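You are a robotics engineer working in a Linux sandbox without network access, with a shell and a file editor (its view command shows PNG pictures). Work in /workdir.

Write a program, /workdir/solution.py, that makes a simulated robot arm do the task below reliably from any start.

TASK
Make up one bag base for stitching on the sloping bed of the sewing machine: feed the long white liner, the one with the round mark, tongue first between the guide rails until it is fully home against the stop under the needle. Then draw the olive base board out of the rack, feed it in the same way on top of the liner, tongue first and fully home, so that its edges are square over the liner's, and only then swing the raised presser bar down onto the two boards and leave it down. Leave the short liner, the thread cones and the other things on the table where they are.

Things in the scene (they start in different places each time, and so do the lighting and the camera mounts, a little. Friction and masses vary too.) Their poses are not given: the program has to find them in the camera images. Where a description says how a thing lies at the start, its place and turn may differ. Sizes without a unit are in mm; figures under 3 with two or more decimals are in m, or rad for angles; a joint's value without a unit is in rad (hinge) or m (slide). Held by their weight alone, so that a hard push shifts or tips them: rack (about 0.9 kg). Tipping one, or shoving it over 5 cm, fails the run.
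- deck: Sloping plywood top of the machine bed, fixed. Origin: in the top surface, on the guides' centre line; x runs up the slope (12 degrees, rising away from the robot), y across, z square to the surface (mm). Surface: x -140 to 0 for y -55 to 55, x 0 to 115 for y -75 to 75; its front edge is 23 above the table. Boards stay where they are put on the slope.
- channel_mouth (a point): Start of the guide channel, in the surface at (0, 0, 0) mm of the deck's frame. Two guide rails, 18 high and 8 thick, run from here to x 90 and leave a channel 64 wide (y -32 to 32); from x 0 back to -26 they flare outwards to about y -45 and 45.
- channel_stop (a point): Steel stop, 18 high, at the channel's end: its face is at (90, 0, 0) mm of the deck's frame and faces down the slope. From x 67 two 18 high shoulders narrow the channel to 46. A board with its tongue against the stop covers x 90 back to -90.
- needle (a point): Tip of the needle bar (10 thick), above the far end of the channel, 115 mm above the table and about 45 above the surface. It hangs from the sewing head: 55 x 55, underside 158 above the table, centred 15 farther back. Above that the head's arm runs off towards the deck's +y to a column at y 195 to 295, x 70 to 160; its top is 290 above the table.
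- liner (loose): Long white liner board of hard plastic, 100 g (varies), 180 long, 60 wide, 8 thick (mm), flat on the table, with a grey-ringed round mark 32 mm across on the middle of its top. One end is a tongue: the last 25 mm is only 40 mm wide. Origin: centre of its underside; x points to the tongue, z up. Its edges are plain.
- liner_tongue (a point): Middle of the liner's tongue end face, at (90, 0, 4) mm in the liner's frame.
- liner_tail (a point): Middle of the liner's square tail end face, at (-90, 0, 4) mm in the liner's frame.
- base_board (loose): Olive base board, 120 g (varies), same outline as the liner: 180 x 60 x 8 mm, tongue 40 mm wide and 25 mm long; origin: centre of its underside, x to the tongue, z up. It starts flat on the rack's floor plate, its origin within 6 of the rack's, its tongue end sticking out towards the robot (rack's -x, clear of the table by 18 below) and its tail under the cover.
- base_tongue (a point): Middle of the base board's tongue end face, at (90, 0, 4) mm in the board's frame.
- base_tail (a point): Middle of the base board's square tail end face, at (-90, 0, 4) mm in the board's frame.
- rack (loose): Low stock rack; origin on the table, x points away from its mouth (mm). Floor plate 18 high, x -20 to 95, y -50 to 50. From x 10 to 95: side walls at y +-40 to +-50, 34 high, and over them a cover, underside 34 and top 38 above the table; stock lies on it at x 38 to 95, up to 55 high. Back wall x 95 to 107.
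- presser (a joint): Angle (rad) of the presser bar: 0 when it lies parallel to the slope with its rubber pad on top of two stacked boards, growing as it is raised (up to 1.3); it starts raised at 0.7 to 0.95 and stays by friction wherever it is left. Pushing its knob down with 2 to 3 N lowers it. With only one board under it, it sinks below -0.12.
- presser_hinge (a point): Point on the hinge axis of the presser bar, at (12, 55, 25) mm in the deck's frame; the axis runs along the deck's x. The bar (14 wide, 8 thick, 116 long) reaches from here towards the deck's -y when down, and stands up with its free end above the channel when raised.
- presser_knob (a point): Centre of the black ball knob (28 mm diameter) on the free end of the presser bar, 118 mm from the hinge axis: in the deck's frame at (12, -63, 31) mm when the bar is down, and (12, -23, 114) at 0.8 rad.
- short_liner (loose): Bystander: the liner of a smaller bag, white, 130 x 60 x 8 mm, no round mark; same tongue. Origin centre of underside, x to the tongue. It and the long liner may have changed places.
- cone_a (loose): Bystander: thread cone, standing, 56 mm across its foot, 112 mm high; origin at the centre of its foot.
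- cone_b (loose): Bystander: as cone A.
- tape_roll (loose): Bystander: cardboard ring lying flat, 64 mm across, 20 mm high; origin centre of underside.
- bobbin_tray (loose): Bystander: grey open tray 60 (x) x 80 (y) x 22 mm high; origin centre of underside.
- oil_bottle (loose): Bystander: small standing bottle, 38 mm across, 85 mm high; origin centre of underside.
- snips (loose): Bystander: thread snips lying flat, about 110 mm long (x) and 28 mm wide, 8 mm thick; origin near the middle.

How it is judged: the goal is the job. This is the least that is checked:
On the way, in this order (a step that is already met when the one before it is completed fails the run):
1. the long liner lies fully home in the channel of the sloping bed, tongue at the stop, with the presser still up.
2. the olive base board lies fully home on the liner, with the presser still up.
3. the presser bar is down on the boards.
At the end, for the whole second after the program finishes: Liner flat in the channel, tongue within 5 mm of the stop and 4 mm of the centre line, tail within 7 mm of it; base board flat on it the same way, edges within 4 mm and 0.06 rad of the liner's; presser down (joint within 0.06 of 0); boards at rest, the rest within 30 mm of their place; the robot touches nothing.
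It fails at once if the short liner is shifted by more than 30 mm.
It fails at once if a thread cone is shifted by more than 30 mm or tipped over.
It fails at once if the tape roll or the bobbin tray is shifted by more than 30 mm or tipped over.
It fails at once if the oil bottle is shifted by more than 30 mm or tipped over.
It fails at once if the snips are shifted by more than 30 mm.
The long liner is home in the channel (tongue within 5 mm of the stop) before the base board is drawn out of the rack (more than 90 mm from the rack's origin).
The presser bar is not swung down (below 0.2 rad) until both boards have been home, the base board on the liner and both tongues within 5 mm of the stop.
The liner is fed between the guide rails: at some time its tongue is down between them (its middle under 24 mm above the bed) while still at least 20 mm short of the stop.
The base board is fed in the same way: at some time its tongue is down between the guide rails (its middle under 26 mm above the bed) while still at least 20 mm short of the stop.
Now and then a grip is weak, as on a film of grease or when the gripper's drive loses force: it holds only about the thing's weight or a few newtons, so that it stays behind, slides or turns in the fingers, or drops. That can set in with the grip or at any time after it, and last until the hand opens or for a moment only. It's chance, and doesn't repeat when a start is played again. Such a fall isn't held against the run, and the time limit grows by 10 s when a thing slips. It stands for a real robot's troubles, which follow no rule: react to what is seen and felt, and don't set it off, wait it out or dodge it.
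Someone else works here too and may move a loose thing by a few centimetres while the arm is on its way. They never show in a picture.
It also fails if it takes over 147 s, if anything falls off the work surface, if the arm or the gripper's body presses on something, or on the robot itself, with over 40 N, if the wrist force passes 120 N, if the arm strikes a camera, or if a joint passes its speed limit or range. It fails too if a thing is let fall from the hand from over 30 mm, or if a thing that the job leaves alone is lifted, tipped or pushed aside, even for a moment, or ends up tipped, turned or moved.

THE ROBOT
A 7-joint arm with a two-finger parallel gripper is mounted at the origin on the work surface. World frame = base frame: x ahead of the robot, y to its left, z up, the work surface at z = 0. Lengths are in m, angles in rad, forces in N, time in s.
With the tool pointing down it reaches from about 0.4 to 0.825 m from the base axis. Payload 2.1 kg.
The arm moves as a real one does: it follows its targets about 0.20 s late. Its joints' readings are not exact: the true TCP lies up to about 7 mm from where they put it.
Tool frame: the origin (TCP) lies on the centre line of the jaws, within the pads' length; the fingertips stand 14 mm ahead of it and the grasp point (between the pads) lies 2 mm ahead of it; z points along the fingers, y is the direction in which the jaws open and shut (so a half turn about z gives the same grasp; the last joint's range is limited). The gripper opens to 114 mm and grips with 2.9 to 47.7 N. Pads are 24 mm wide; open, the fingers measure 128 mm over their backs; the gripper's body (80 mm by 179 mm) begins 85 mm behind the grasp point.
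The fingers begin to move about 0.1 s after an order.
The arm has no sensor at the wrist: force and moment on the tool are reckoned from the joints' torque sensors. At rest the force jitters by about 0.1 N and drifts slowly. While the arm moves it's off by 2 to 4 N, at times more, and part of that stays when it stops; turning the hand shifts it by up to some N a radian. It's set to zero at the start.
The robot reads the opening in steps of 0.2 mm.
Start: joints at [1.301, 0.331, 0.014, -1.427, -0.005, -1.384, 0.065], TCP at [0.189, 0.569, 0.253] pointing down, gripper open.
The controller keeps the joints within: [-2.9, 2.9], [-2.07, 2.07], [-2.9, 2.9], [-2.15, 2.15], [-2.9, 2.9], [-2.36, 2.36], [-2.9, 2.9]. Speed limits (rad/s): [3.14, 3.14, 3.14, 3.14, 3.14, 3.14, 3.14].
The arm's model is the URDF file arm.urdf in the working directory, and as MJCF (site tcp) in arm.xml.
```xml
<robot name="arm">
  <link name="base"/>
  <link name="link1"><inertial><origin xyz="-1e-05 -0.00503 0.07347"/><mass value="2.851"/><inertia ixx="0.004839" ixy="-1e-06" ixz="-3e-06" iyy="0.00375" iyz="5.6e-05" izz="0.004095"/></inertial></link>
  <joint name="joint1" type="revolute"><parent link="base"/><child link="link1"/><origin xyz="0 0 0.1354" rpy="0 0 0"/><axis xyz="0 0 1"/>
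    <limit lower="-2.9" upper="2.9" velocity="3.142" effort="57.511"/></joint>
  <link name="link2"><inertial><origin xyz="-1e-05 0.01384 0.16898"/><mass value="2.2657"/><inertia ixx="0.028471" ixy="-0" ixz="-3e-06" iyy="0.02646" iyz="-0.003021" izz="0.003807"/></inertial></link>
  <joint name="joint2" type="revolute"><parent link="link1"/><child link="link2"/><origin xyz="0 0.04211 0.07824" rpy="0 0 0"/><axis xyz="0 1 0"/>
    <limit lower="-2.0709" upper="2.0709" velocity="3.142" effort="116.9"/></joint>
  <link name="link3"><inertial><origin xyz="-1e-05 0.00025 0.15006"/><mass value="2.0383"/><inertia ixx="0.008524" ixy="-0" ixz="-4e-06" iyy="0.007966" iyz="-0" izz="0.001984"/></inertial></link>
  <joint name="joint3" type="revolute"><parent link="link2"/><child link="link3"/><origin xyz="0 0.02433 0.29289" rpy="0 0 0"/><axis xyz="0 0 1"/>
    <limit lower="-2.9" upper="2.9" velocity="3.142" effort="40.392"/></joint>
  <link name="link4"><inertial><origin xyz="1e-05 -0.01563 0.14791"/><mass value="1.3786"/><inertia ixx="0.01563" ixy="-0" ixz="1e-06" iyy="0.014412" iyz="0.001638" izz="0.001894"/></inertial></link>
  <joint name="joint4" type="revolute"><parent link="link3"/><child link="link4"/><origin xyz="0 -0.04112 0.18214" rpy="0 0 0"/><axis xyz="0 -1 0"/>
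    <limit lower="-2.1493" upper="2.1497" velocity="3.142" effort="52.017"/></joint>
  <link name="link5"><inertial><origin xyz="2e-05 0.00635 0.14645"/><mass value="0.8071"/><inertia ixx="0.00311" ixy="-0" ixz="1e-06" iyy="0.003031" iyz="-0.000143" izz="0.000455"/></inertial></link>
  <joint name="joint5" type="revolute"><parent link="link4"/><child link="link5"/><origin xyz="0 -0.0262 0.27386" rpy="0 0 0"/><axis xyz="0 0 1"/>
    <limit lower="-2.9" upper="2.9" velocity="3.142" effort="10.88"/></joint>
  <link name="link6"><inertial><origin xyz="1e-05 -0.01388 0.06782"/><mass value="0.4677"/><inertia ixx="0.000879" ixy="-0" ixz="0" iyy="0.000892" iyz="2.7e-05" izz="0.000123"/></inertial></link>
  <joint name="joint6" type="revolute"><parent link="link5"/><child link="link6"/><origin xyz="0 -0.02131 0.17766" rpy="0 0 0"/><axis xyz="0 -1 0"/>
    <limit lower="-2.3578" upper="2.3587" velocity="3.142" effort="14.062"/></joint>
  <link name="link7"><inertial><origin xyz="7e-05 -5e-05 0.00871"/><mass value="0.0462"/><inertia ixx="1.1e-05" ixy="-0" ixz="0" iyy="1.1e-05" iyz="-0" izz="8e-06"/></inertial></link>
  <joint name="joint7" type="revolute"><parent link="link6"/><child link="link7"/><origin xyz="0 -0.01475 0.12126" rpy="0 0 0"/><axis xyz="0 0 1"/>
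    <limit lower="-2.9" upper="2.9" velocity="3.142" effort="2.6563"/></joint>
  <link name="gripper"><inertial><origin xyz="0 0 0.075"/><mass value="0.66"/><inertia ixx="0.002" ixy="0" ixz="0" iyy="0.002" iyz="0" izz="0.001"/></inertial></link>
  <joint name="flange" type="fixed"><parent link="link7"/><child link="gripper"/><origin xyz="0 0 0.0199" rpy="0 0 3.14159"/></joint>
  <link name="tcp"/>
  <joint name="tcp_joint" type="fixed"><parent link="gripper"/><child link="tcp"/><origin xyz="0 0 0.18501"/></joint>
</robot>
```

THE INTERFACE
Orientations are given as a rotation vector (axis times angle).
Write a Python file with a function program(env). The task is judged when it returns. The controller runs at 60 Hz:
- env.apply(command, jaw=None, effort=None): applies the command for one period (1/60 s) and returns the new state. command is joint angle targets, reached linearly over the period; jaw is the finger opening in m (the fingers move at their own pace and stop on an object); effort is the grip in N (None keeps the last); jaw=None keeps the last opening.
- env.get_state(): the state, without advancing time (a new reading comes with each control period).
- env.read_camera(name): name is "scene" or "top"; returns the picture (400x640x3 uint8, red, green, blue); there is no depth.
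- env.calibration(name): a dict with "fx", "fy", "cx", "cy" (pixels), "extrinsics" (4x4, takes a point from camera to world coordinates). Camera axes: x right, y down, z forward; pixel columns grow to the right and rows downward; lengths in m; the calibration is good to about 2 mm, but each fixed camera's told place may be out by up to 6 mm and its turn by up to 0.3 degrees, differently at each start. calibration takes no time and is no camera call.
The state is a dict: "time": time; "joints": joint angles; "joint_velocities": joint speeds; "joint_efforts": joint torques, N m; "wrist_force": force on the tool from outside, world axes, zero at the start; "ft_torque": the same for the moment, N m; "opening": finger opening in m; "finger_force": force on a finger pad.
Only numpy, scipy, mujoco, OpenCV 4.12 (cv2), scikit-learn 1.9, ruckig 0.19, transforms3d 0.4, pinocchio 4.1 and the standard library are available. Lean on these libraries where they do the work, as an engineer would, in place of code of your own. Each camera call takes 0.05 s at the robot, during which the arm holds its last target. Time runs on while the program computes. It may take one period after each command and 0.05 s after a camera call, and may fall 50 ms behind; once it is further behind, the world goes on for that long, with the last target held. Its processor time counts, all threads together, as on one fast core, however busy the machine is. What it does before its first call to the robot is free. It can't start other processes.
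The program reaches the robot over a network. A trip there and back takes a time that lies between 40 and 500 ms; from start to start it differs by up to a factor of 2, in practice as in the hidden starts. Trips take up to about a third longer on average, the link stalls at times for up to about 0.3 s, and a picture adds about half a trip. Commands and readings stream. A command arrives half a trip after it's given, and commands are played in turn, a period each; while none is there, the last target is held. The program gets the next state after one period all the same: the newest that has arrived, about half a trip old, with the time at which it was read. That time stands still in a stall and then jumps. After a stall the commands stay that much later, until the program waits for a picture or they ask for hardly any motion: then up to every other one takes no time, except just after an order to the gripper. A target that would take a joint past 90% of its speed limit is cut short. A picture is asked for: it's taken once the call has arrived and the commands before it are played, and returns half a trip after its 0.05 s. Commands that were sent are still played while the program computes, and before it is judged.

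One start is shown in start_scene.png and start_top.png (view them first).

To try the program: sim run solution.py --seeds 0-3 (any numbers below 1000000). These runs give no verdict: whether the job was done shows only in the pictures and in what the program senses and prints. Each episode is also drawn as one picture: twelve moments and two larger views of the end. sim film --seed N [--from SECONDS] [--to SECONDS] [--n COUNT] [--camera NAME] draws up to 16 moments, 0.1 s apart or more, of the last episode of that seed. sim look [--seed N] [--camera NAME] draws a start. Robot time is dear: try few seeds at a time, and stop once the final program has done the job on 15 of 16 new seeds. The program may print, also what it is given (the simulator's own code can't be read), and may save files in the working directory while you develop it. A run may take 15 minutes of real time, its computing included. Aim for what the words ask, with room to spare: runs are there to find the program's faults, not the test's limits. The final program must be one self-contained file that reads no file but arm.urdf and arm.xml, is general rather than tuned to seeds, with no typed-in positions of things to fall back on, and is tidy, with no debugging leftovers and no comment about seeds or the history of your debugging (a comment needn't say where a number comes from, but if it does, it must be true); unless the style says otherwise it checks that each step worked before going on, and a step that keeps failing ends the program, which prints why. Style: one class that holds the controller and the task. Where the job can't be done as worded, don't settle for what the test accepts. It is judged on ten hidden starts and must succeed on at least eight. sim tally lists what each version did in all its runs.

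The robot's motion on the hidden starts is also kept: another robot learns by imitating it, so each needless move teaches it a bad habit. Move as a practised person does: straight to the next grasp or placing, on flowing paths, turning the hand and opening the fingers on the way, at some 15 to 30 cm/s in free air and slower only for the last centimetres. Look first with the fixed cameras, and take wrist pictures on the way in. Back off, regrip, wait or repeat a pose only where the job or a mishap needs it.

View /workdir/start_scene.png

View /workdir/start_top.png

```bash
cd /workdir; ls -la; cat arm.xml; sim --help; sim run --help; nproc
```

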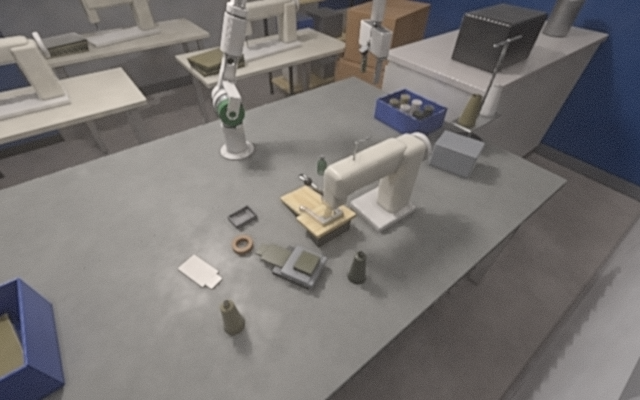

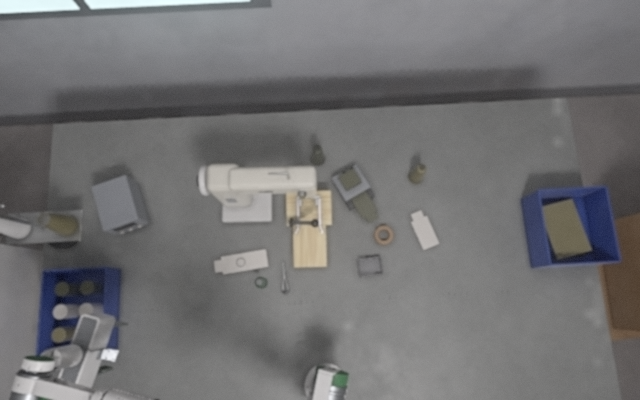

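```text
total 644
drwxr-xr-x  3 agent agent   4096 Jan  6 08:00 .
drwxr-xr-x 23 root  root    4096 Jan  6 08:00 ..
-rw-r--r--  1 agent agent   3466 Jan  1  1970 arm.urdf
-rw-r--r--  1 agent agent   2408 Jan  1  1970 arm.xml
drwxr-xr-x  2 agent agent   4096 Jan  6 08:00 pics
-rw-r--r--  1 agent agent 345178 Jan  1  1970 start_scene.png
-rw-r--r--  1 agent agent 286857 Jan  1  1970 start_top.png
<mujoco model="arm">
  <compiler angle="radian" eulerseq="XYZ"/>
  <worldbody>
    <body name="link1" pos="0 0 0.1354" euler="0 0 0">
      <joint name="joint1" axis="0 0 1" range="-2.9 2.9" armature="0.282"/>
      <inertial pos="-1e-05 -0.00503 0.07347" mass="2.851" fullinertia="0.004839 0.00375 0.004095 -1e-06 -3e-06 5.6e-05"/>
      <body name="link2" pos="0 0.04211 0.07824" euler="0 0 0">
        <joint name="joint2" axis="0 1 0" range="-2.0709 2.0709" armature="0.573"/>
        <inertial pos="-1e-05 0.01384 0.16898" mass="2.2657" fullinertia="0.028471 0.02646 0.003807 -0 -3e-06 -0.003021"/>
        <body name="link3" pos="0 0.02433 0.29289" euler="0 0 0">
          <joint name="joint3" axis="0 0 1" range="-2.9 2.9" armature="0.123"/>
          <inertial pos="-1e-05 0.00025 0.15006" mass="2.0383" fullinertia="0.008524 0.007966 0.001984 -0 -4e-06 -0"/>
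          <body name="link4" pos="0 -0.04112 0.18214" euler="0 0 0">
            <joint name="joint4" axis="0 -1 0" range="-2.1493 2.1497" armature="0.134"/>
            <inertial pos="1e-05 -0.01563 0.14791" mass="1.3786" fullinertia="0.01563 0.014412 0.001894 -0 1e-06 0.001638"/>
            <body name="link5" pos="0 -0.0262 0.27386" euler="0 0 0">
              <joint name="joint5" axis="0 0 1" range="-2.9 2.9" armature="0.0207"/>
              <inertial pos="2e-05 0.00635 0.14645" mass="0.8071" fullinertia="0.00311 0.003031 0.000455 -0 1e-06 -0.000143"/>
              <body name="link6" pos="0 -0.02131 0.17766" euler="0 0 0">
                <joint name="joint6" axis="0 -1 0" range="-2.3578 2.3587" armature="0.0204"/>
                <inertial pos="1e-05 -0.01388 0.06782" mass="0.4677" fullinertia="0.000879 0.000892 0.000123 -0 0 2.7e-05"/>
                <body name="link7" pos="0 -0.01475 0.12126" euler="0 0 0">
                  <joint name="joint7" axis="0 0 1" range="-2.9 2.9" armature="0.00213"/>
                  <inertial pos="7e-05 -5e-05 0.00871" mass="0.0462" fullinertia="1.1e-05 1.1e-05 8e-06 -0 0 -0"/>
                  <body name="gripper" pos="0 0 0.0199" euler="0 0 3.14159">
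                    <inertial pos="0 0 0.075" mass="0.66" diaginertia="0.002 0.002 0.001"/>
                    <site name="tcp" pos="0 0 0.18501"/>
                  </body>
                </body>
              </body>
            </body>
          </body>
        </body>
      </body>
    </body>
  </worldbody>
</mujoco>usage: sim [-h] {run,look,film,tally} ...

positional arguments:
  {run,look,film,tally}

options:
  -h, --help            show this help message and exit
usage: sim run [-h] [--seeds SEEDS] [--film] program

positional arguments:
  program

options:
  -h, --help     show this help message and exit
  --seeds SEEDS
  --film
4
```

```bash
cd /workdir; sim look --help; sim film --help; mkdir -p data; cat > cap.py <<'E'
import numpy as np, pickle, time, os
def program(env):
    d={}
    s=env.get_state(); print(s)
    for n in ("top","scene"):
        d[n+"_cal"]=env.calibration(n); print(d[n+"_cal"])
        d[n]=[]
        for i in range(3):
            d[n].append(env.read_camera(n)); print(env.get_state()["time"])
    d["state"]=s
    k=len(os.listdir("data"))
    pickle.dump(d,open("data/cap_%d_%d.pkl"%(k,int(time.time()*1000)%100000),"wb"))
E
sim run cap.py --seeds 0; ls data pics
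```

```text
usage: sim look [-h] [--seed SEED] [--camera CAMERA]

options:
  -h, --help       show this help message and exit
  --seed SEED
  --camera CAMERA
usage: sim film [-h] [--seed SEED] [--from START] [--to STOP] [--n N]
                [--camera CAMERA]

options:
  -h, --help       show this help message and exit
  --seed SEED
  --from START
  --to STOP
  --n N
  --camera CAMERA
seed 0: ran (6.43 s)
  peaks (forces smoothed over 0.04 s; joint_speed as a share of its limit): {'wrist_N': 0.03, 'joint_speed': 0.0}
  printed:
    {'time': 0.0, 'joints': array([ 1.30061888e+00,  3.30595211e-01,  1.72332753e-02, -1.42729389e+00,
           -1.57279903e-04, -1.38037719e+00,  6.59480189e-02]), 'joint_velocities': array([-0.00186431, -0.00080532, -0.00144184,  0.00054797,  0.00150301,
            0.00285865,  0.00031795]), 'joint_efforts': array([ 8.59056017e-02, -2.40002601e+01, -8.71796904e-01,  1.25197823e+01,
           -3.79326404e-01, -8.84905737e-03,  1.31959432e-02]), 'wrist_force': array([0., 0., 0.]), 'ft_torque': array([-0.00298378, -0.00193002, -0.00448808]), 'finger_force': 0.0, 'opening': 0.11356000000000001}
    {'fx': 432.6330773637826, 'fy': 432.6330773637826, 'cx': 321.97272519877083, 'cy': 206.26339763293404, 'extrinsics': array([[-0.02250523, -0.97870408,  0.20403883,  0.28383327],
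           [-0.99974423,  0.02248734, -0.00240653, -0.00971539],
           [-0.00223301, -0.2040408 , -0.97895984,  1.49220731],
           [ 0.        ,  0.        ,  0.        ,  1.        ]])}
    0.575
    1.4
    2.3417
    {'fx': 304.90948321022097, 'fy': 304.90948321022097, 'cx': 316.5916945654434, 'cy': 201.21136606021147, 'extrinsics': array([[ 0.62546938,  0.56336734, -0.53981968,  1.05553648],
           [ 0.78024448, -0.44932922,  0.43511125, -0.40059978],
           [ 0.00257071, -0.69334009, -0.72060593,  0.78400589],
           [ 0.        ,  0.        ,  0.        ,  1.        ]])}
    3.15
    4.075
    4.85
1 run
data:
cap_0_65490.pkl

pics:
```

```bash
cd /workdir; sed -i 's/range(3)/range(2)/; s/; print(s)//; s/; print(d\[n+"_cal"\])//' cap.py; for s in 1 2 3 4 5 6 7 8 9 10 11; do sim run cap.py --seeds $s | tr '\n' ' '; echo; done; ls data pics; sim look --seed 1; ls . pics
```

```text
seed 1: ran (4.08 s)   peaks (forces smoothed over 0.04 s; joint_speed as a share of its limit): {'wrist_N': 0.03, 'joint_speed': 0.0}   printed:     0.4583     1.1917     1.875     2.575 1 run 
seed 2: ran (3.49 s)   peaks (forces smoothed over 0.04 s; joint_speed as a share of its limit): {'wrist_N': 0.03, 'joint_speed': 0.0}   printed:     0.4     0.9333     1.425     1.9833 1 run 
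seed 3: ran (3.93 s)   peaks (forces smoothed over 0.04 s; joint_speed as a share of its limit): {'wrist_N': 0.03, 'joint_speed': 0.0}   printed:     0.4417     1.175     1.8     2.45 1 run 
seed 4: ran (3.62 s)   peaks (forces smoothed over 0.04 s; joint_speed as a share of its limit): {'wrist_N': 0.03, 'joint_speed': 0.0}   printed:     0.4167     0.9583     1.5167     2.125 1 run 
seed 5: ran (4.08 s)   peaks (forces smoothed over 0.04 s; joint_speed as a share of its limit): {'wrist_N': 0.03, 'joint_speed': 0.0}   printed:     0.525     1.225     1.875     2.5417 1 run 
seed 6: ran (4.57 s)   peaks (forces smoothed over 0.04 s; joint_speed as a share of its limit): {'wrist_N': 0.03, 'joint_speed': 0.0}   printed:     0.5333     1.4083     2.2     3.0083 1 run 
seed 7: ran (4.03 s)   peaks (forces smoothed over 0.04 s; joint_speed as a share of its limit): {'wrist_N': 0.03, 'joint_speed': 0.0}   printed:     0.5     1.225     1.8667     2.5333 1 run 
seed 8: ran (4.1 s)   peaks (forces smoothed over 0.04 s; joint_speed as a share of its limit): {'wrist_N': 0.03, 'joint_speed': 0.0}   printed:     0.5083     1.225     1.8083     2.575 1 run 
seed 9: ran (4.41 s)   peaks (forces smoothed over 0.04 s; joint_speed as a share of its limit): {'wrist_N': 0.03, 'joint_speed': 0.0}   printed:     0.5917     1.35     2.0833     2.8167 1 run 
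seed 10: ran (4.61 s)   peaks (forces smoothed over 0.04 s; joint_speed as a share of its limit): {'wrist_N': 0.03, 'joint_speed': 0.0}   printed:     0.55     1.3333     2.2333     3.0167 1 run 
seed 11: ran (3.51 s)   peaks (forces smoothed over 0.04 s; joint_speed as a share of its limit): {'wrist_N': 0.03, 'joint_speed': 0.0}   printed:     0.4     0.9583     1.5083     2.025 1 run 
data:
cap_0_65490.pkl
cap_10_29890.pkl
cap_11_35054.pkl
cap_1_78316.pkl
cap_2_83436.pkl
cap_3_88822.pkl
cap_4_95310.pkl
cap_5_1095.pkl
cap_6_7254.pkl
cap_7_12132.pkl
cap_8_19272.pkl
cap_9_24041.pkl

pics:
picture: /workdir/pics/look_1.png
.:
arm.urdf
arm.xml
cap.py
data
pics
start_scene.png
start_top.png

pics:
look_1.png
```

```bash
cd /workdir; cat > util.py <<'E'
import numpy as np, pickle, glob, cv2
def load(k): return pickle.load(open(glob.glob("data/cap_%d_*"%k)[0],"rb"))
def proj(c,P):
    T=np.array(c["extrinsics"]); p=(np.asarray(P,float)-T[:3,3])@T[:3,:3]
    return np.stack([c["fx"]*p[...,0]/p[...,2]+c["cx"],c["fy"]*p[...,1]/p[...,2]+c["cy"]],-1)
def save(n,im): cv2.imwrite("pics/"+n,im[...,::-1])
E
python3 - <<'E'
from util import *
for nm,box in(("top",(170,110,490,330)),("scene",(150,110,470,340))):
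  for part in range(2):
    ims=[]
    for k in range(6*part,6*part+6):
        d=load(k); im=d[nm][0][box[1]:box[3],box[0]:box[2]]
        ims.append(cv2.resize(im,None,fx=2,fy=2,interpolation=cv2.INTER_CUBIC))
        print(k,nm,np.round(d[nm+"_cal"]["extrinsics"][:3,3],3),round(d[nm+"_cal"]["fx"],1),np.std(d[nm][0].astype(float)-d[nm][1])/1.414)
    save("%s%d.png"%(nm,part),np.vstack([np.hstack(ims[:3]),np.hstack(ims[3:])]))
E
```

View /workdir/pics/top0.png

View /workdir/pics/top1.png

View /workdir/pics/scene0.png

View /workdir/pics/scene1.png

```text
0 top [ 0.284 -0.01   1.492] 432.6 1.6494073093900026
1 top [2.650e-01 1.000e-03 1.514e+00] 432.6 1.565685151981128
2 top [0.277 0.017 1.521] 432.6 1.6886742605222793
3 top [2.910e-01 1.000e-03 1.519e+00] 432.6 1.7544295805959458
4 top [ 0.268 -0.012  1.515] 432.6 1.6549560977153759
5 top [0.277 0.012 1.504] 432.6 1.6529804050196468
6 top [ 0.304 -0.014  1.506] 432.6 1.552969211740618
7 top [ 0.265 -0.008  1.497] 432.6 1.6982331559438302
8 top [0.297 0.009 1.51 ] 432.6 1.810256861904859
9 top [0.277 0.    1.518] 432.6 1.6721137950887954
10 top [ 0.303 -0.007  1.522] 432.6 1.6484530289116228
11 top [ 0.273 -0.007  1.524] 432.6 1.7666633181630178
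0 scene [ 1.056 -0.401  0.784] 304.9 2.3789718086223615
1 scene [ 1.059 -0.424  0.747] 304.9 2.397378535692431
2 scene [ 1.074 -0.393  0.769] 304.9 2.3503173428283874
3 scene [ 1.074 -0.41   0.771] 304.9 2.1563677708277846
4 scene [ 1.071 -0.385  0.771] 304.9 2.430913891277164
5 scene [ 1.062 -0.414  0.771] 304.9 2.2433099877593214
6 scene [ 1.057 -0.408  0.777] 304.9 2.0825714755459606
7 scene [ 1.048 -0.416  0.746] 304.9 2.162781914434404
8 scene [ 1.088 -0.402  0.745] 304.9 2.1442280416960973
9 scene [ 1.063 -0.394  0.757] 304.9 2.0411435267599565
10 scene [ 1.059 -0.396  0.768] 304.9 2.2590853919585285
11 scene [ 1.05  -0.384  0.769] 304.9 2.268539460558042
```

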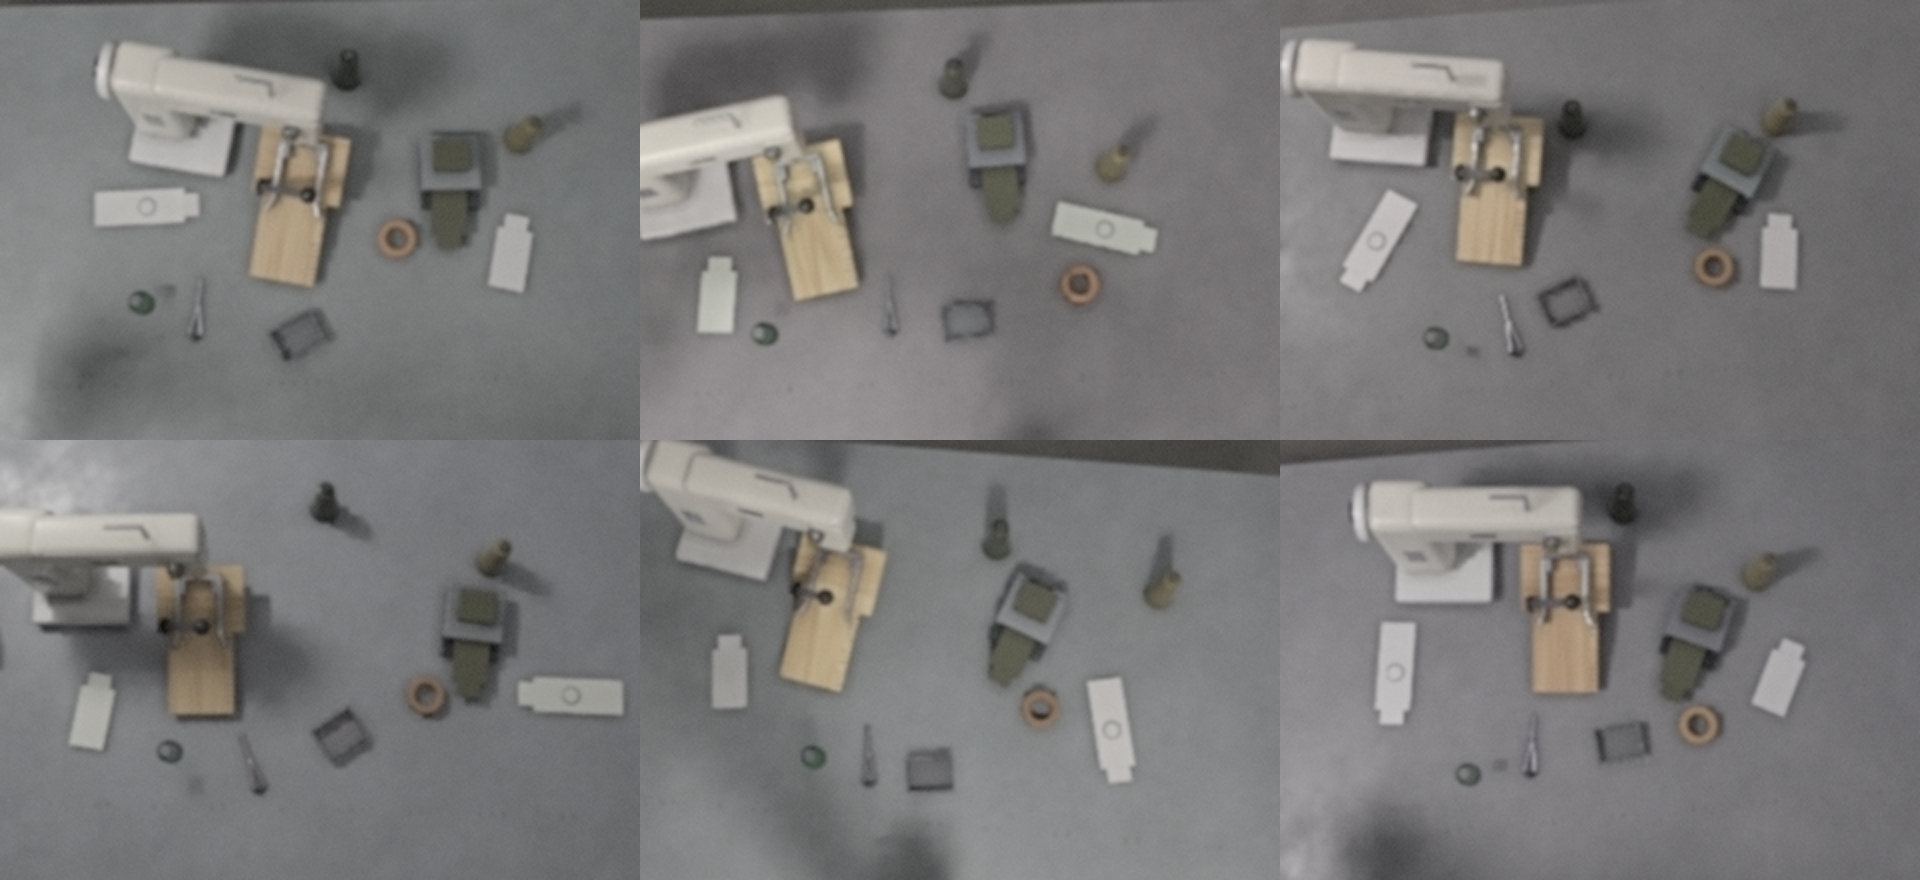

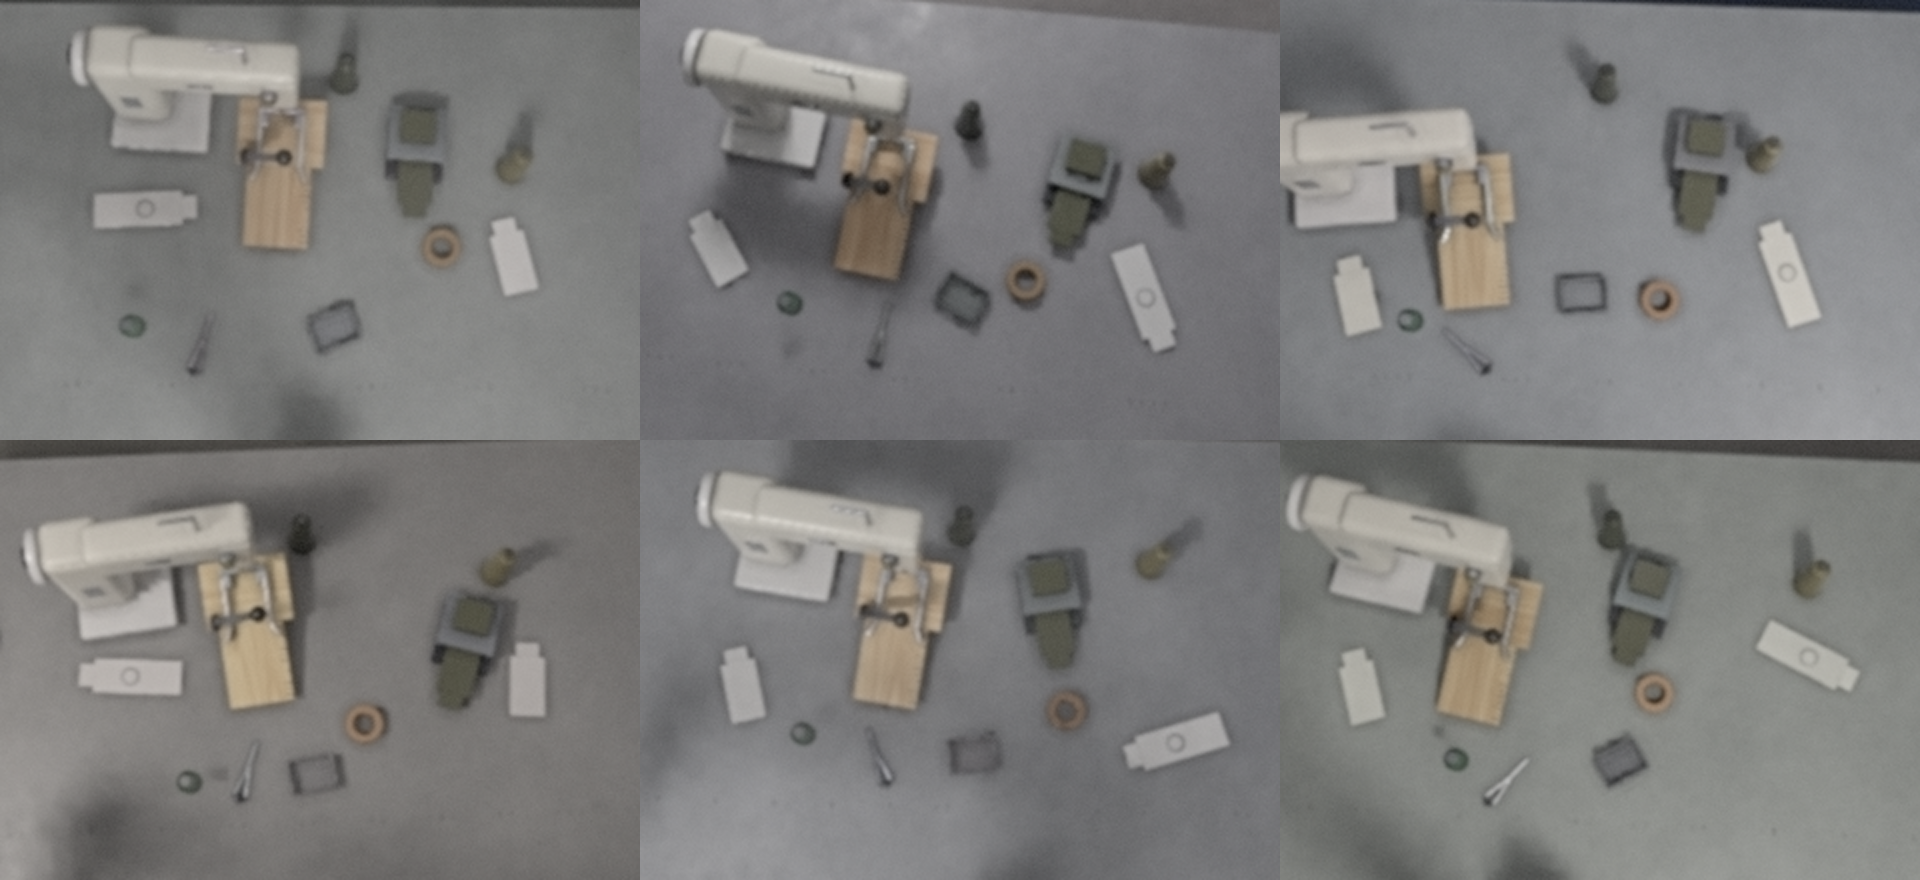

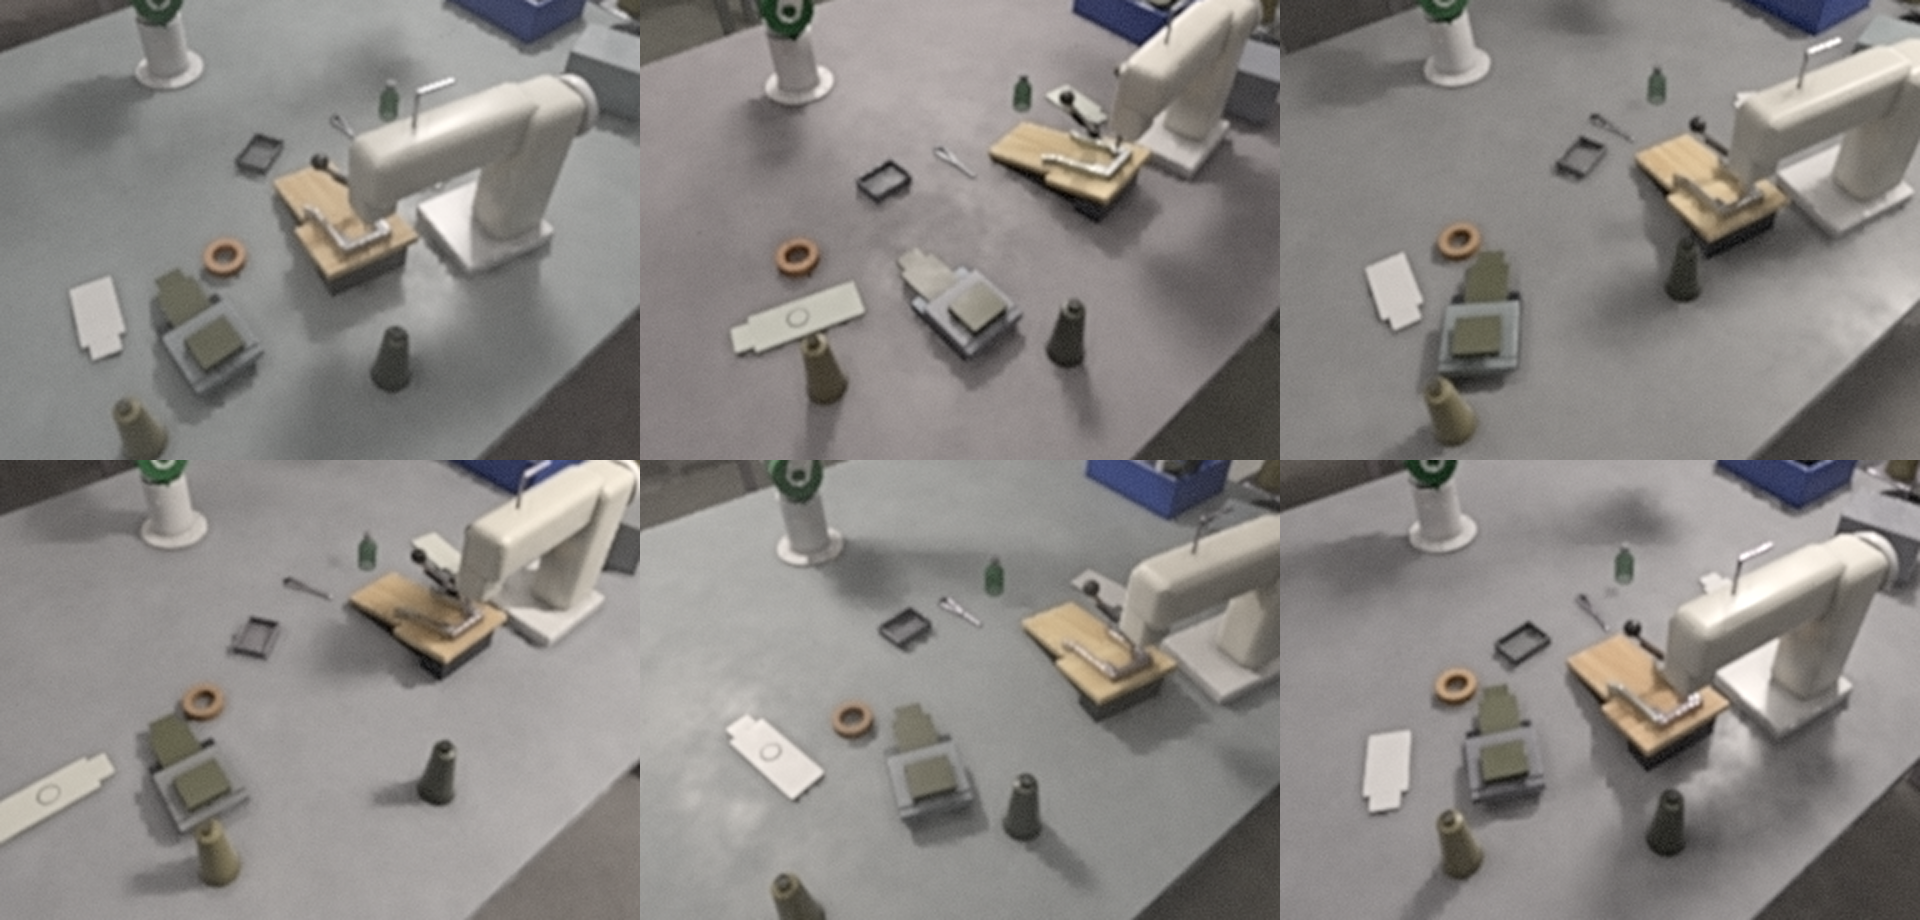

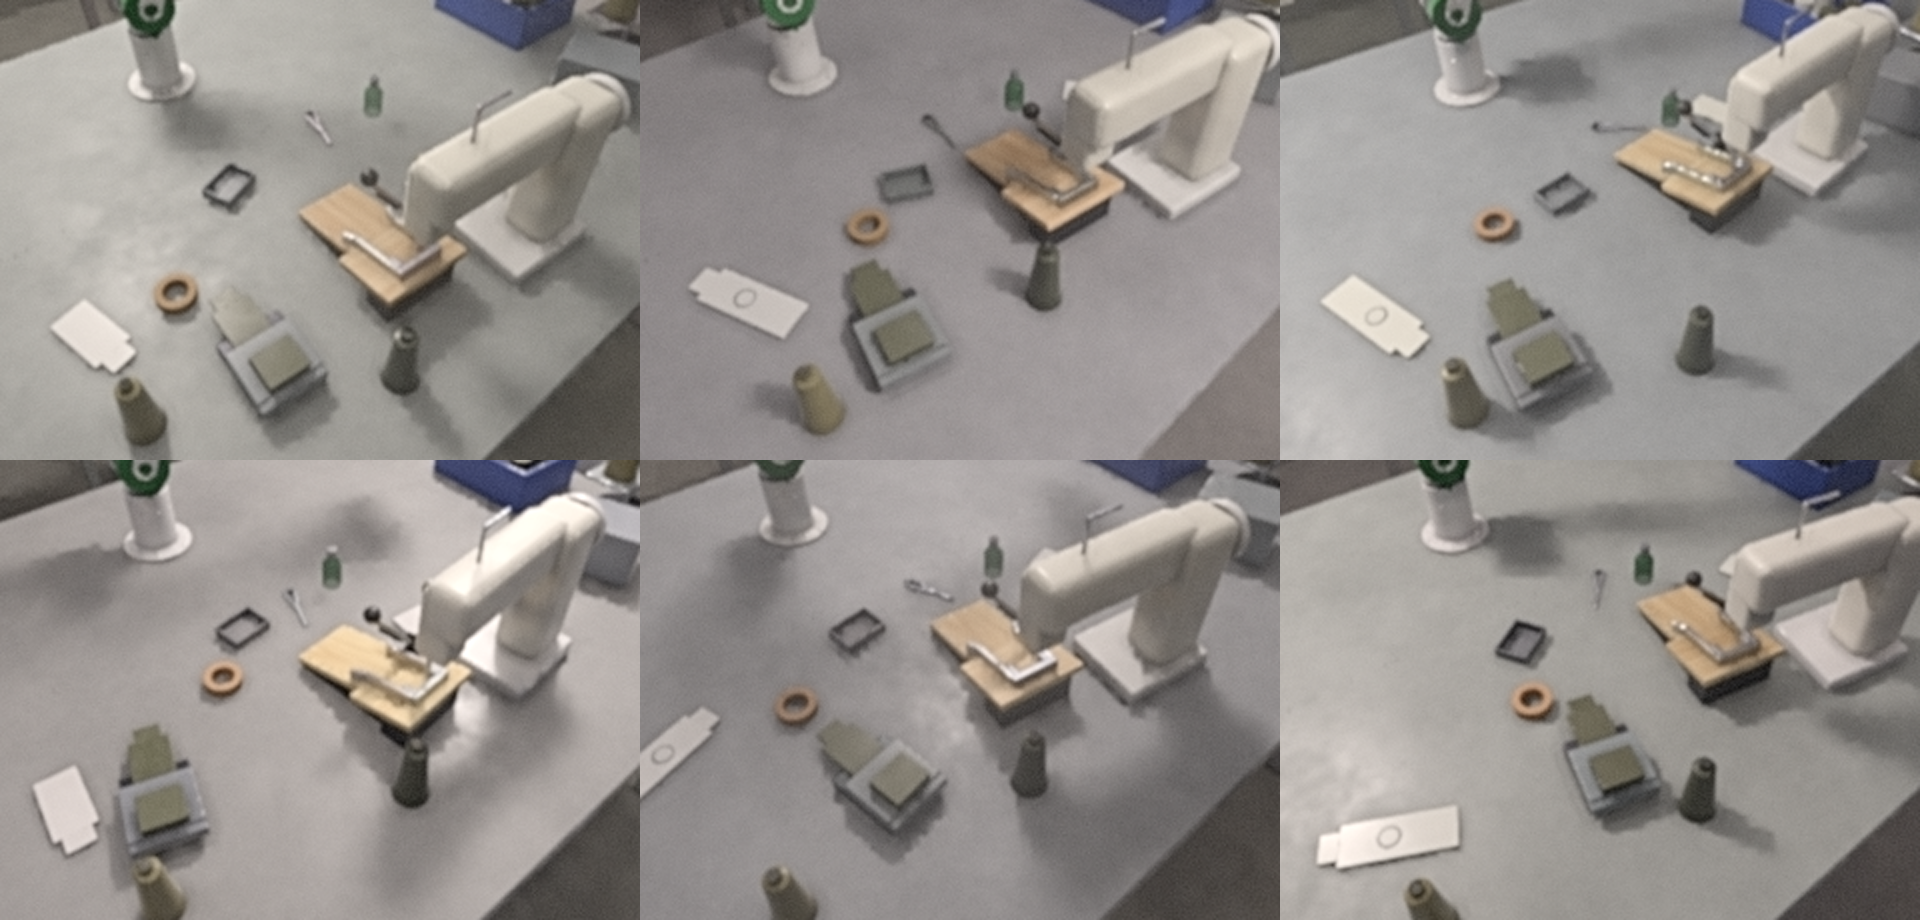

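```bash
cd /workdir; cat >> util.py <<'E'
def rect(c,im,z,x0=0.2,x1=0.95,y0=-0.65,y1=0.6,s=0.002):
    X,Y=np.meshgrid(np.arange(x1,x0,-s),np.arange(y1,y0,-s),indexing="ij")
    uv=proj(c,np.stack([X,Y,0*X+z],-1)).astype(np.float32)
    return cv2.remap(im,uv[...,0],uv[...,1],cv2.INTER_CUBIC)
E
python3 - <<'E'
from util import *
rows=[]
for k in (1,6,7,11):
    d=load(k); r=[]
    for nm in("top","scene"):
        im=rect(d[nm+"_cal"],d[nm][0],0.026,x0=0.3,x1=0.85,y0=-0.55,y1=0.4).astype(float)
        L=np.log(im+5)
        y=(L[...,0]+L[...,1])/2-L[...,2]; y-=np.median(y)
        r+= [im, np.repeat((100+y*400)[...,None],3,2)]
    rows.append(np.hstack(r))
save("a.png",np.clip(np.vstack(rows),0,255).astype(np.uint8))
r=[]
for k in (1,3,9):
    d=load(k)
    im=np.mean(d["scene"],0).astype(np.uint8)
    r.append(cv2.resize(im[140:250,290:420],None,fx=5,fy=5,interpolation=cv2.INTER_CUBIC))
r2=[]
for k in (1,3,9):
    d=load(k)
    im=np.mean(d["scene"],0).astype(np.uint8)
    r2.append(cv2.resize(im[0:110,310:440],None,fx=5,fy=5,interpolation=cv2.INTER_CUBIC))
save("b.png",np.vstack([np.hstack(r),np.hstack(r2)]))
E
```

View /workdir/pics/a.png

View /workdir/pics/b.png

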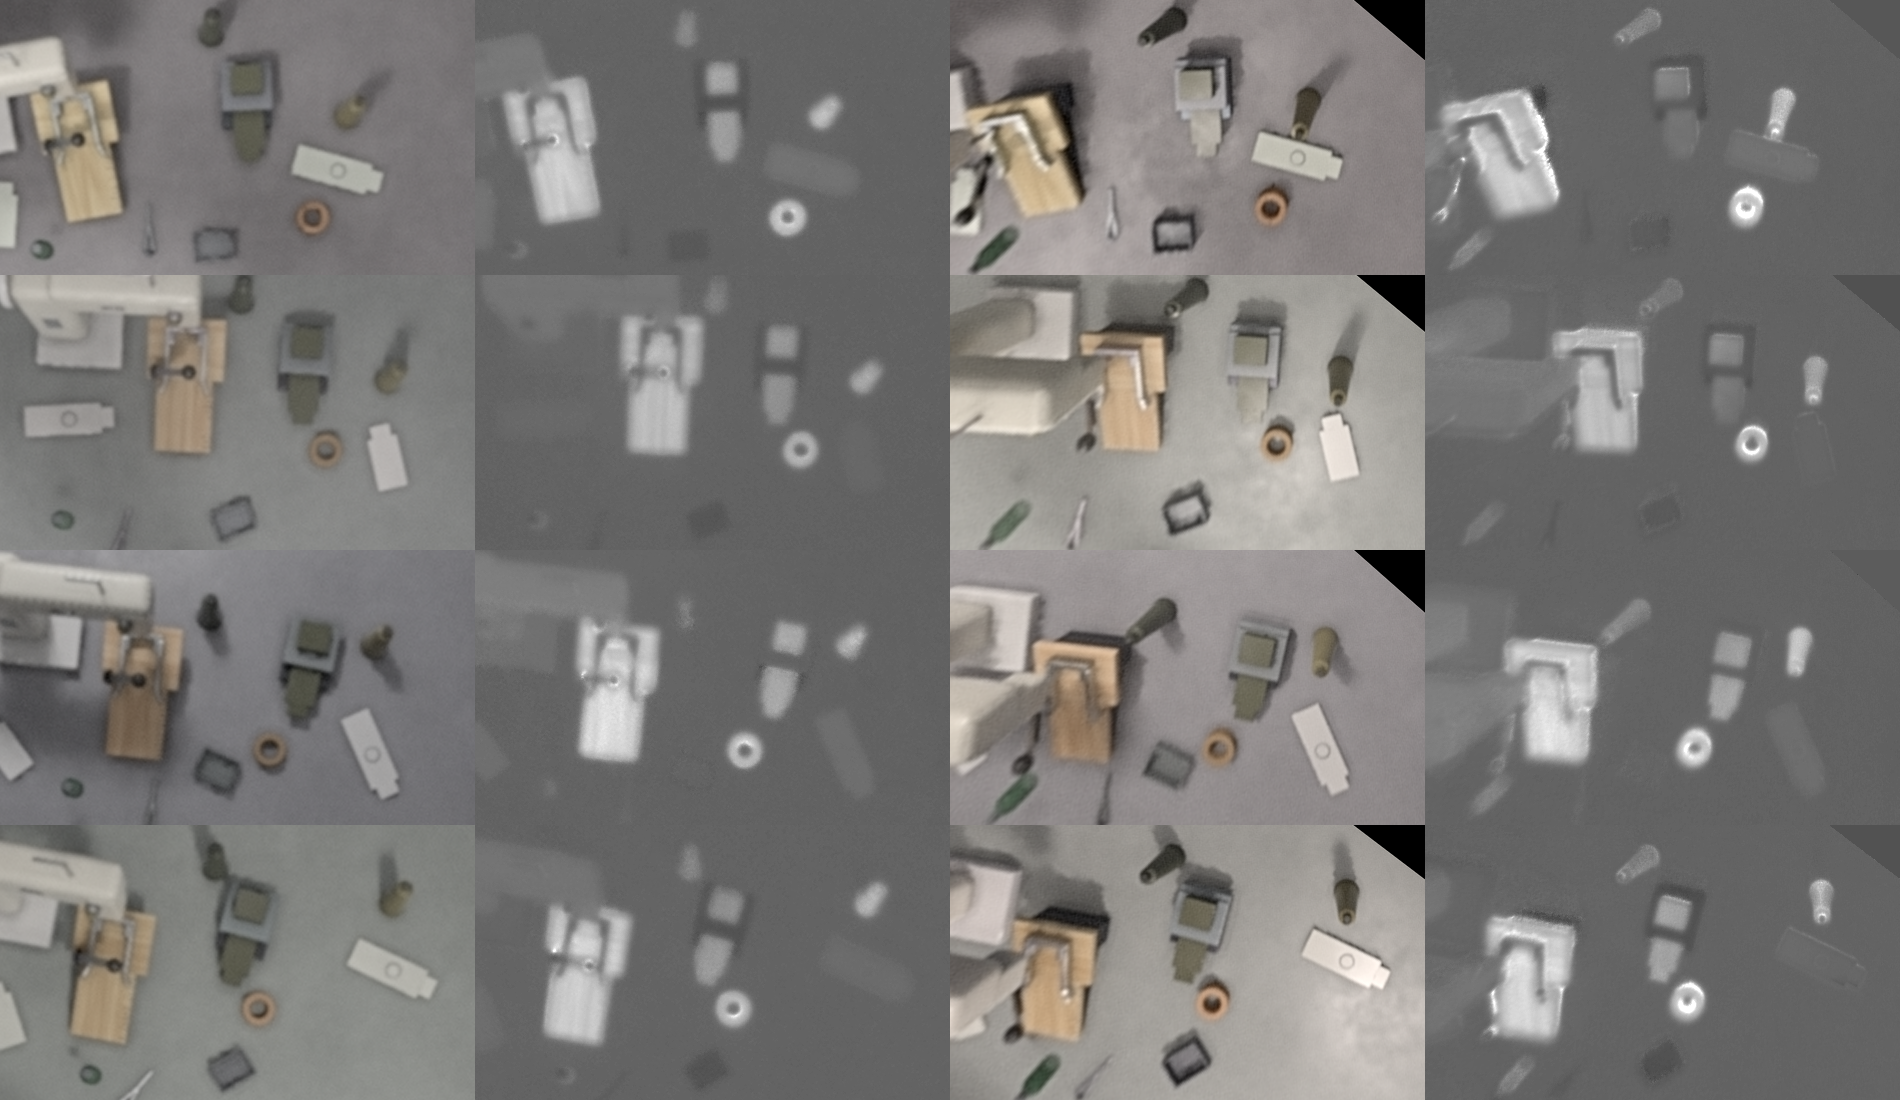

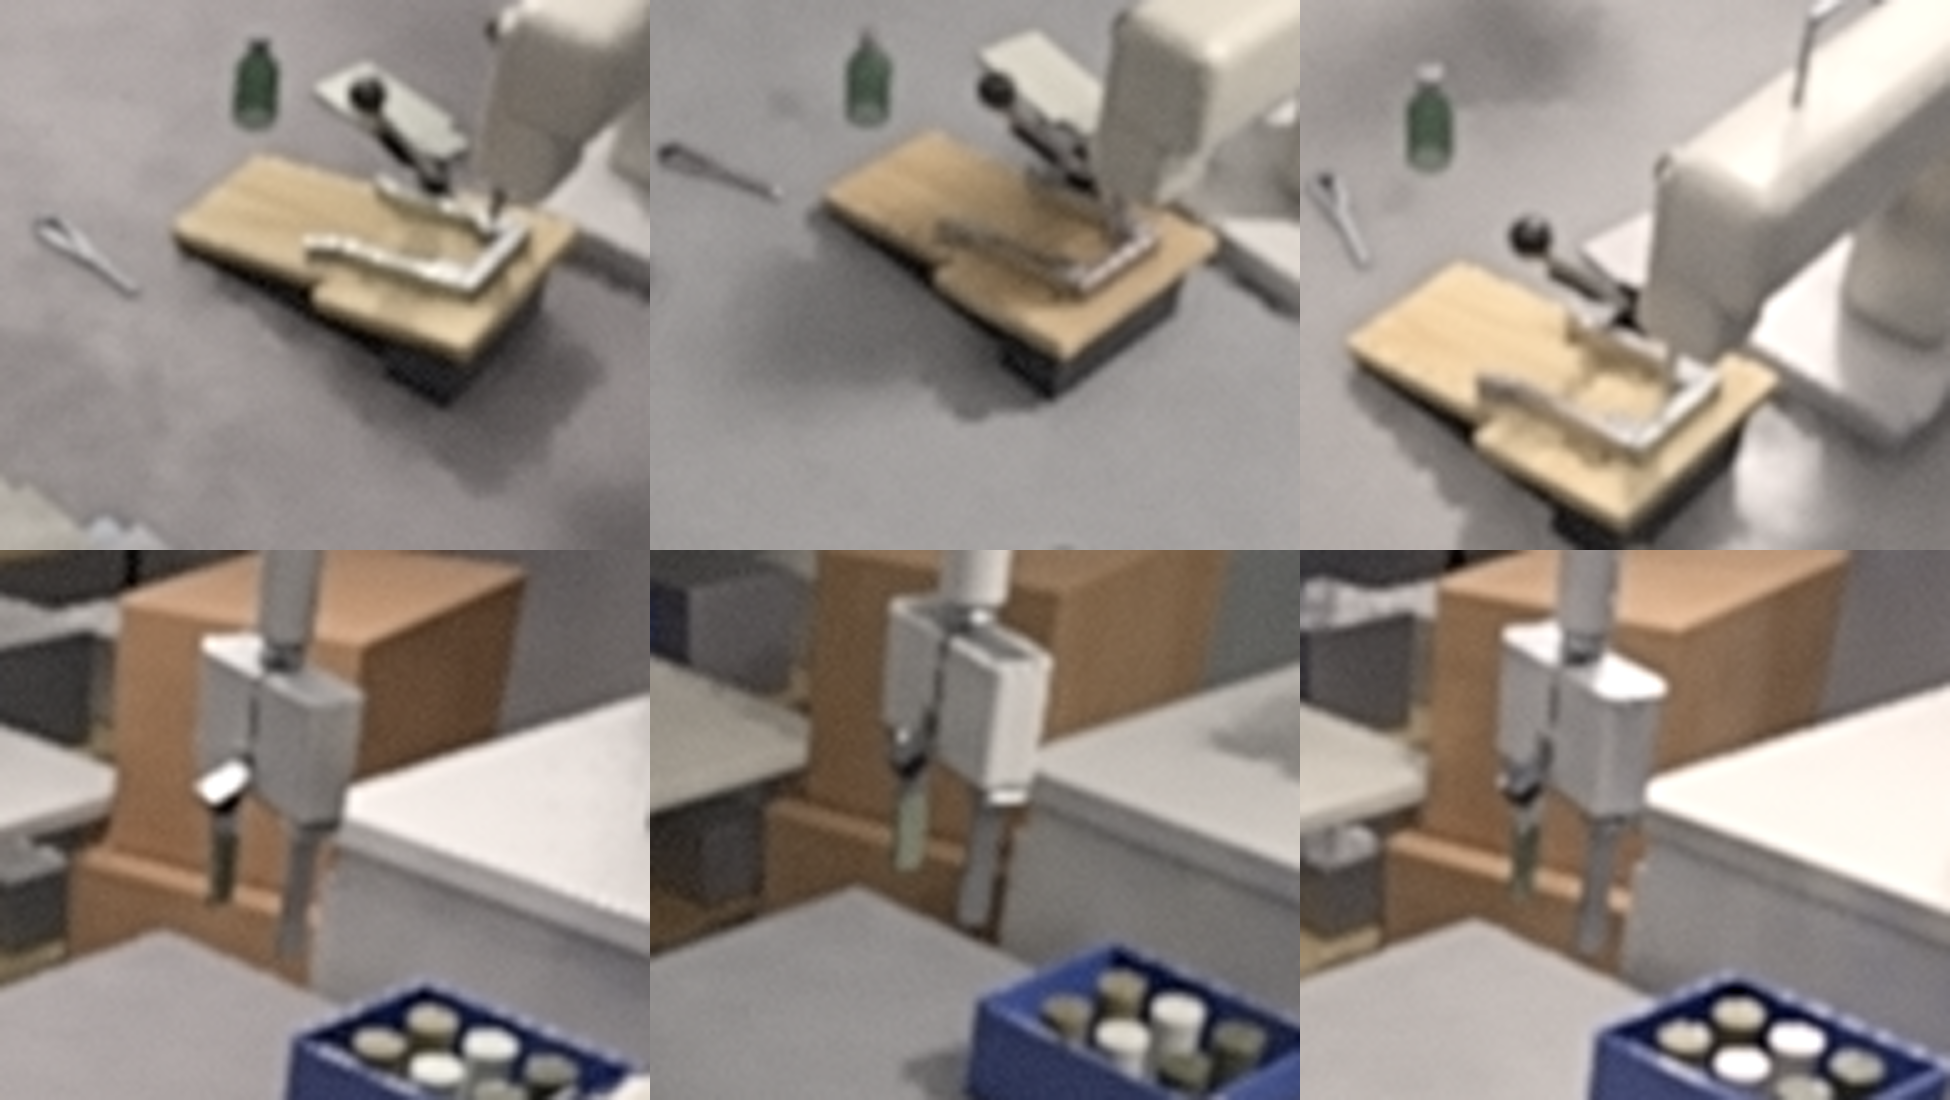

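```bash
cd /workdir; cat > exp1.py <<'E'
import numpy as np, pickle, mujoco
from scipy.spatial.transform import Rotation as Rot
m=mujoco.MjModel.from_xml_path("arm.xml"); d=mujoco.MjData(m)
def fk(q):
    d.qpos[:]=q; mujoco.mj_kinematics(m,d); mujoco.mj_comPos(m,d)
    return d.site_xpos[0].copy(), d.site_xmat[0].reshape(3,3).copy()
def ik(q,p,R):
    q=q.copy(); J=np.zeros((6,7))
    for i in range(3):
        a,B=fk(q); mujoco.mj_jacSite(m,d,J[:3],J[3:],0)
        e=np.r_[p-a,Rot.from_matrix(R@B.T).as_rotvec()]
        W=np.array([1,1,.01,1,1,1,1.])
        q+=W*(J.T@np.linalg.solve((J*W)@J.T+1e-6*np.eye(6),e))
    return q
def program(env):
    s=env.get_state(); S={"q":s["joints"].copy()}; log=[]; pics=[]
    p,R=fk(S["q"]); print(p,R); S["p"],S["R"]=p,R
    def step(p,R,**k):
        S["q"]=ik(S["q"],p,R); S["p"],S["R"]=p,R
        s=env.apply(S["q"],**k); log.append(np.r_[s["time"],p,fk(s["joints"])[0],s["wrist_force"],s["ft_torque"],s["opening"],s["finger_force"]]); return s
    def move(p,R,T,**k):
        p0,R0=S["p"],S["R"]; w=Rot.from_matrix(R@R0.T).as_rotvec(); n=int(T*60)
        for i in range(1,n+1):
            t=i/n; u=t**3*(10-15*t+6*t*t); s=step(p0+u*(p-p0),Rot.from_rotvec(w*u).as_matrix()@R0,**k)
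        return s
    def down(yaw): return Rot.from_euler("z",yaw).as_matrix()@np.diag([1,-1,-1.])
    y0=np.arctan2(R[1,0],R[0,0])-1.3
    for x,y in((.30,.33),(.35,.45),(.45,.5)):
        R=down(y0+np.arctan2(y,x))
        move(np.array([x,y,.026]),R,1.8,jaw=.09); s=move(S["p"],R,.6); f0=s["wrist_force"][2]
        while True:
            s=step(S["p"]-[0,0,.005/60],R)
            if s["wrist_force"][2]-f0>8 or S["p"][2]<0: break
        move(S["p"],R,1.); print(log[-1].round(4))
        move(S["p"]+[0,0,.03],R,.6)
    move(np.array([.4,.2,.3]),down(y0+.3),1.8)
    move(np.array([.72,-.25,.3]),down(y0-.8),2.2,jaw=.06); move(S["p"],S["R"],.4)
    pics.append((env.read_camera("scene"),env.read_camera("top"),env.get_state()))
    move(S["p"],down(y0-.8+1.57),1.5,jaw=0.,effort=3); move(S["p"],S["R"],.4)
    pics.append((env.read_camera("scene"),env.read_camera("top"),env.get_state()))
    pickle.dump((np.array(log),pics,env.calibration("scene")),open("exp1.pkl","wb"))
E
sim run exp1.py --seeds 0; ls pics; python3 -c "import matplotlib; print(matplotlib.__version__)"
```

```text
seed 0: ran (32.9 s)
  peaks (forces smoothed over 0.04 s; joint_speed as a share of its limit): {'wrist_N': 29.22, 'joint_speed': 0.59}
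  printed:
    [0.18672044 0.57142542 0.25224814] [[ 0.31438571  0.94928505 -0.00441804]
     [ 0.94929057 -0.31436599  0.00462998]
     [ 0.00300629 -0.0056496  -0.99997952]]
    [ 6.32500e+00  3.00000e-01  3.30000e-01  1.01000e-02  3.00000e-01
      3.30000e-01  1.47000e-02 -2.57090e+00 -3.71210e+00  2.88564e+01
     -2.79900e-01  1.12520e+00 -2.66000e-02  8.99000e-02  1.44146e+01]
    [ 1.37000e+01  3.50000e-01  4.50000e-01  9.20000e-03  3.50000e-01
      4.50000e-01  1.50000e-02 -2.01480e+00 -3.85750e+00  2.45350e+01
     -5.53400e-01  8.47000e-01 -4.42000e-02  8.99000e-02  1.21624e+01]
    [ 2.09750e+01  4.50000e-01  5.00000e-01  9.70000e-03  4.50100e-01
      4.99900e-01  1.54000e-02 -4.10400e-01 -3.07240e+00  1.77821e+01
     -3.40900e-01  5.35100e-01 -8.92000e-02  8.99000e-02  8.62780e+00]
seed 0 drawn, picture: /workdir/pics/film_13_0.png
1 run
a.png
b.png
film_13_0.png
look_1.png
scene0.png
scene1.png
top0.png
top1.png
Traceback (most recent call last):
  File "<string>", line 1, in <module>
    import matplotlib; print(matplotlib.__version__)
    ^^^^^^^^^^^^^^^^^
ModuleNotFoundError: No module named 'matplotlib'
```

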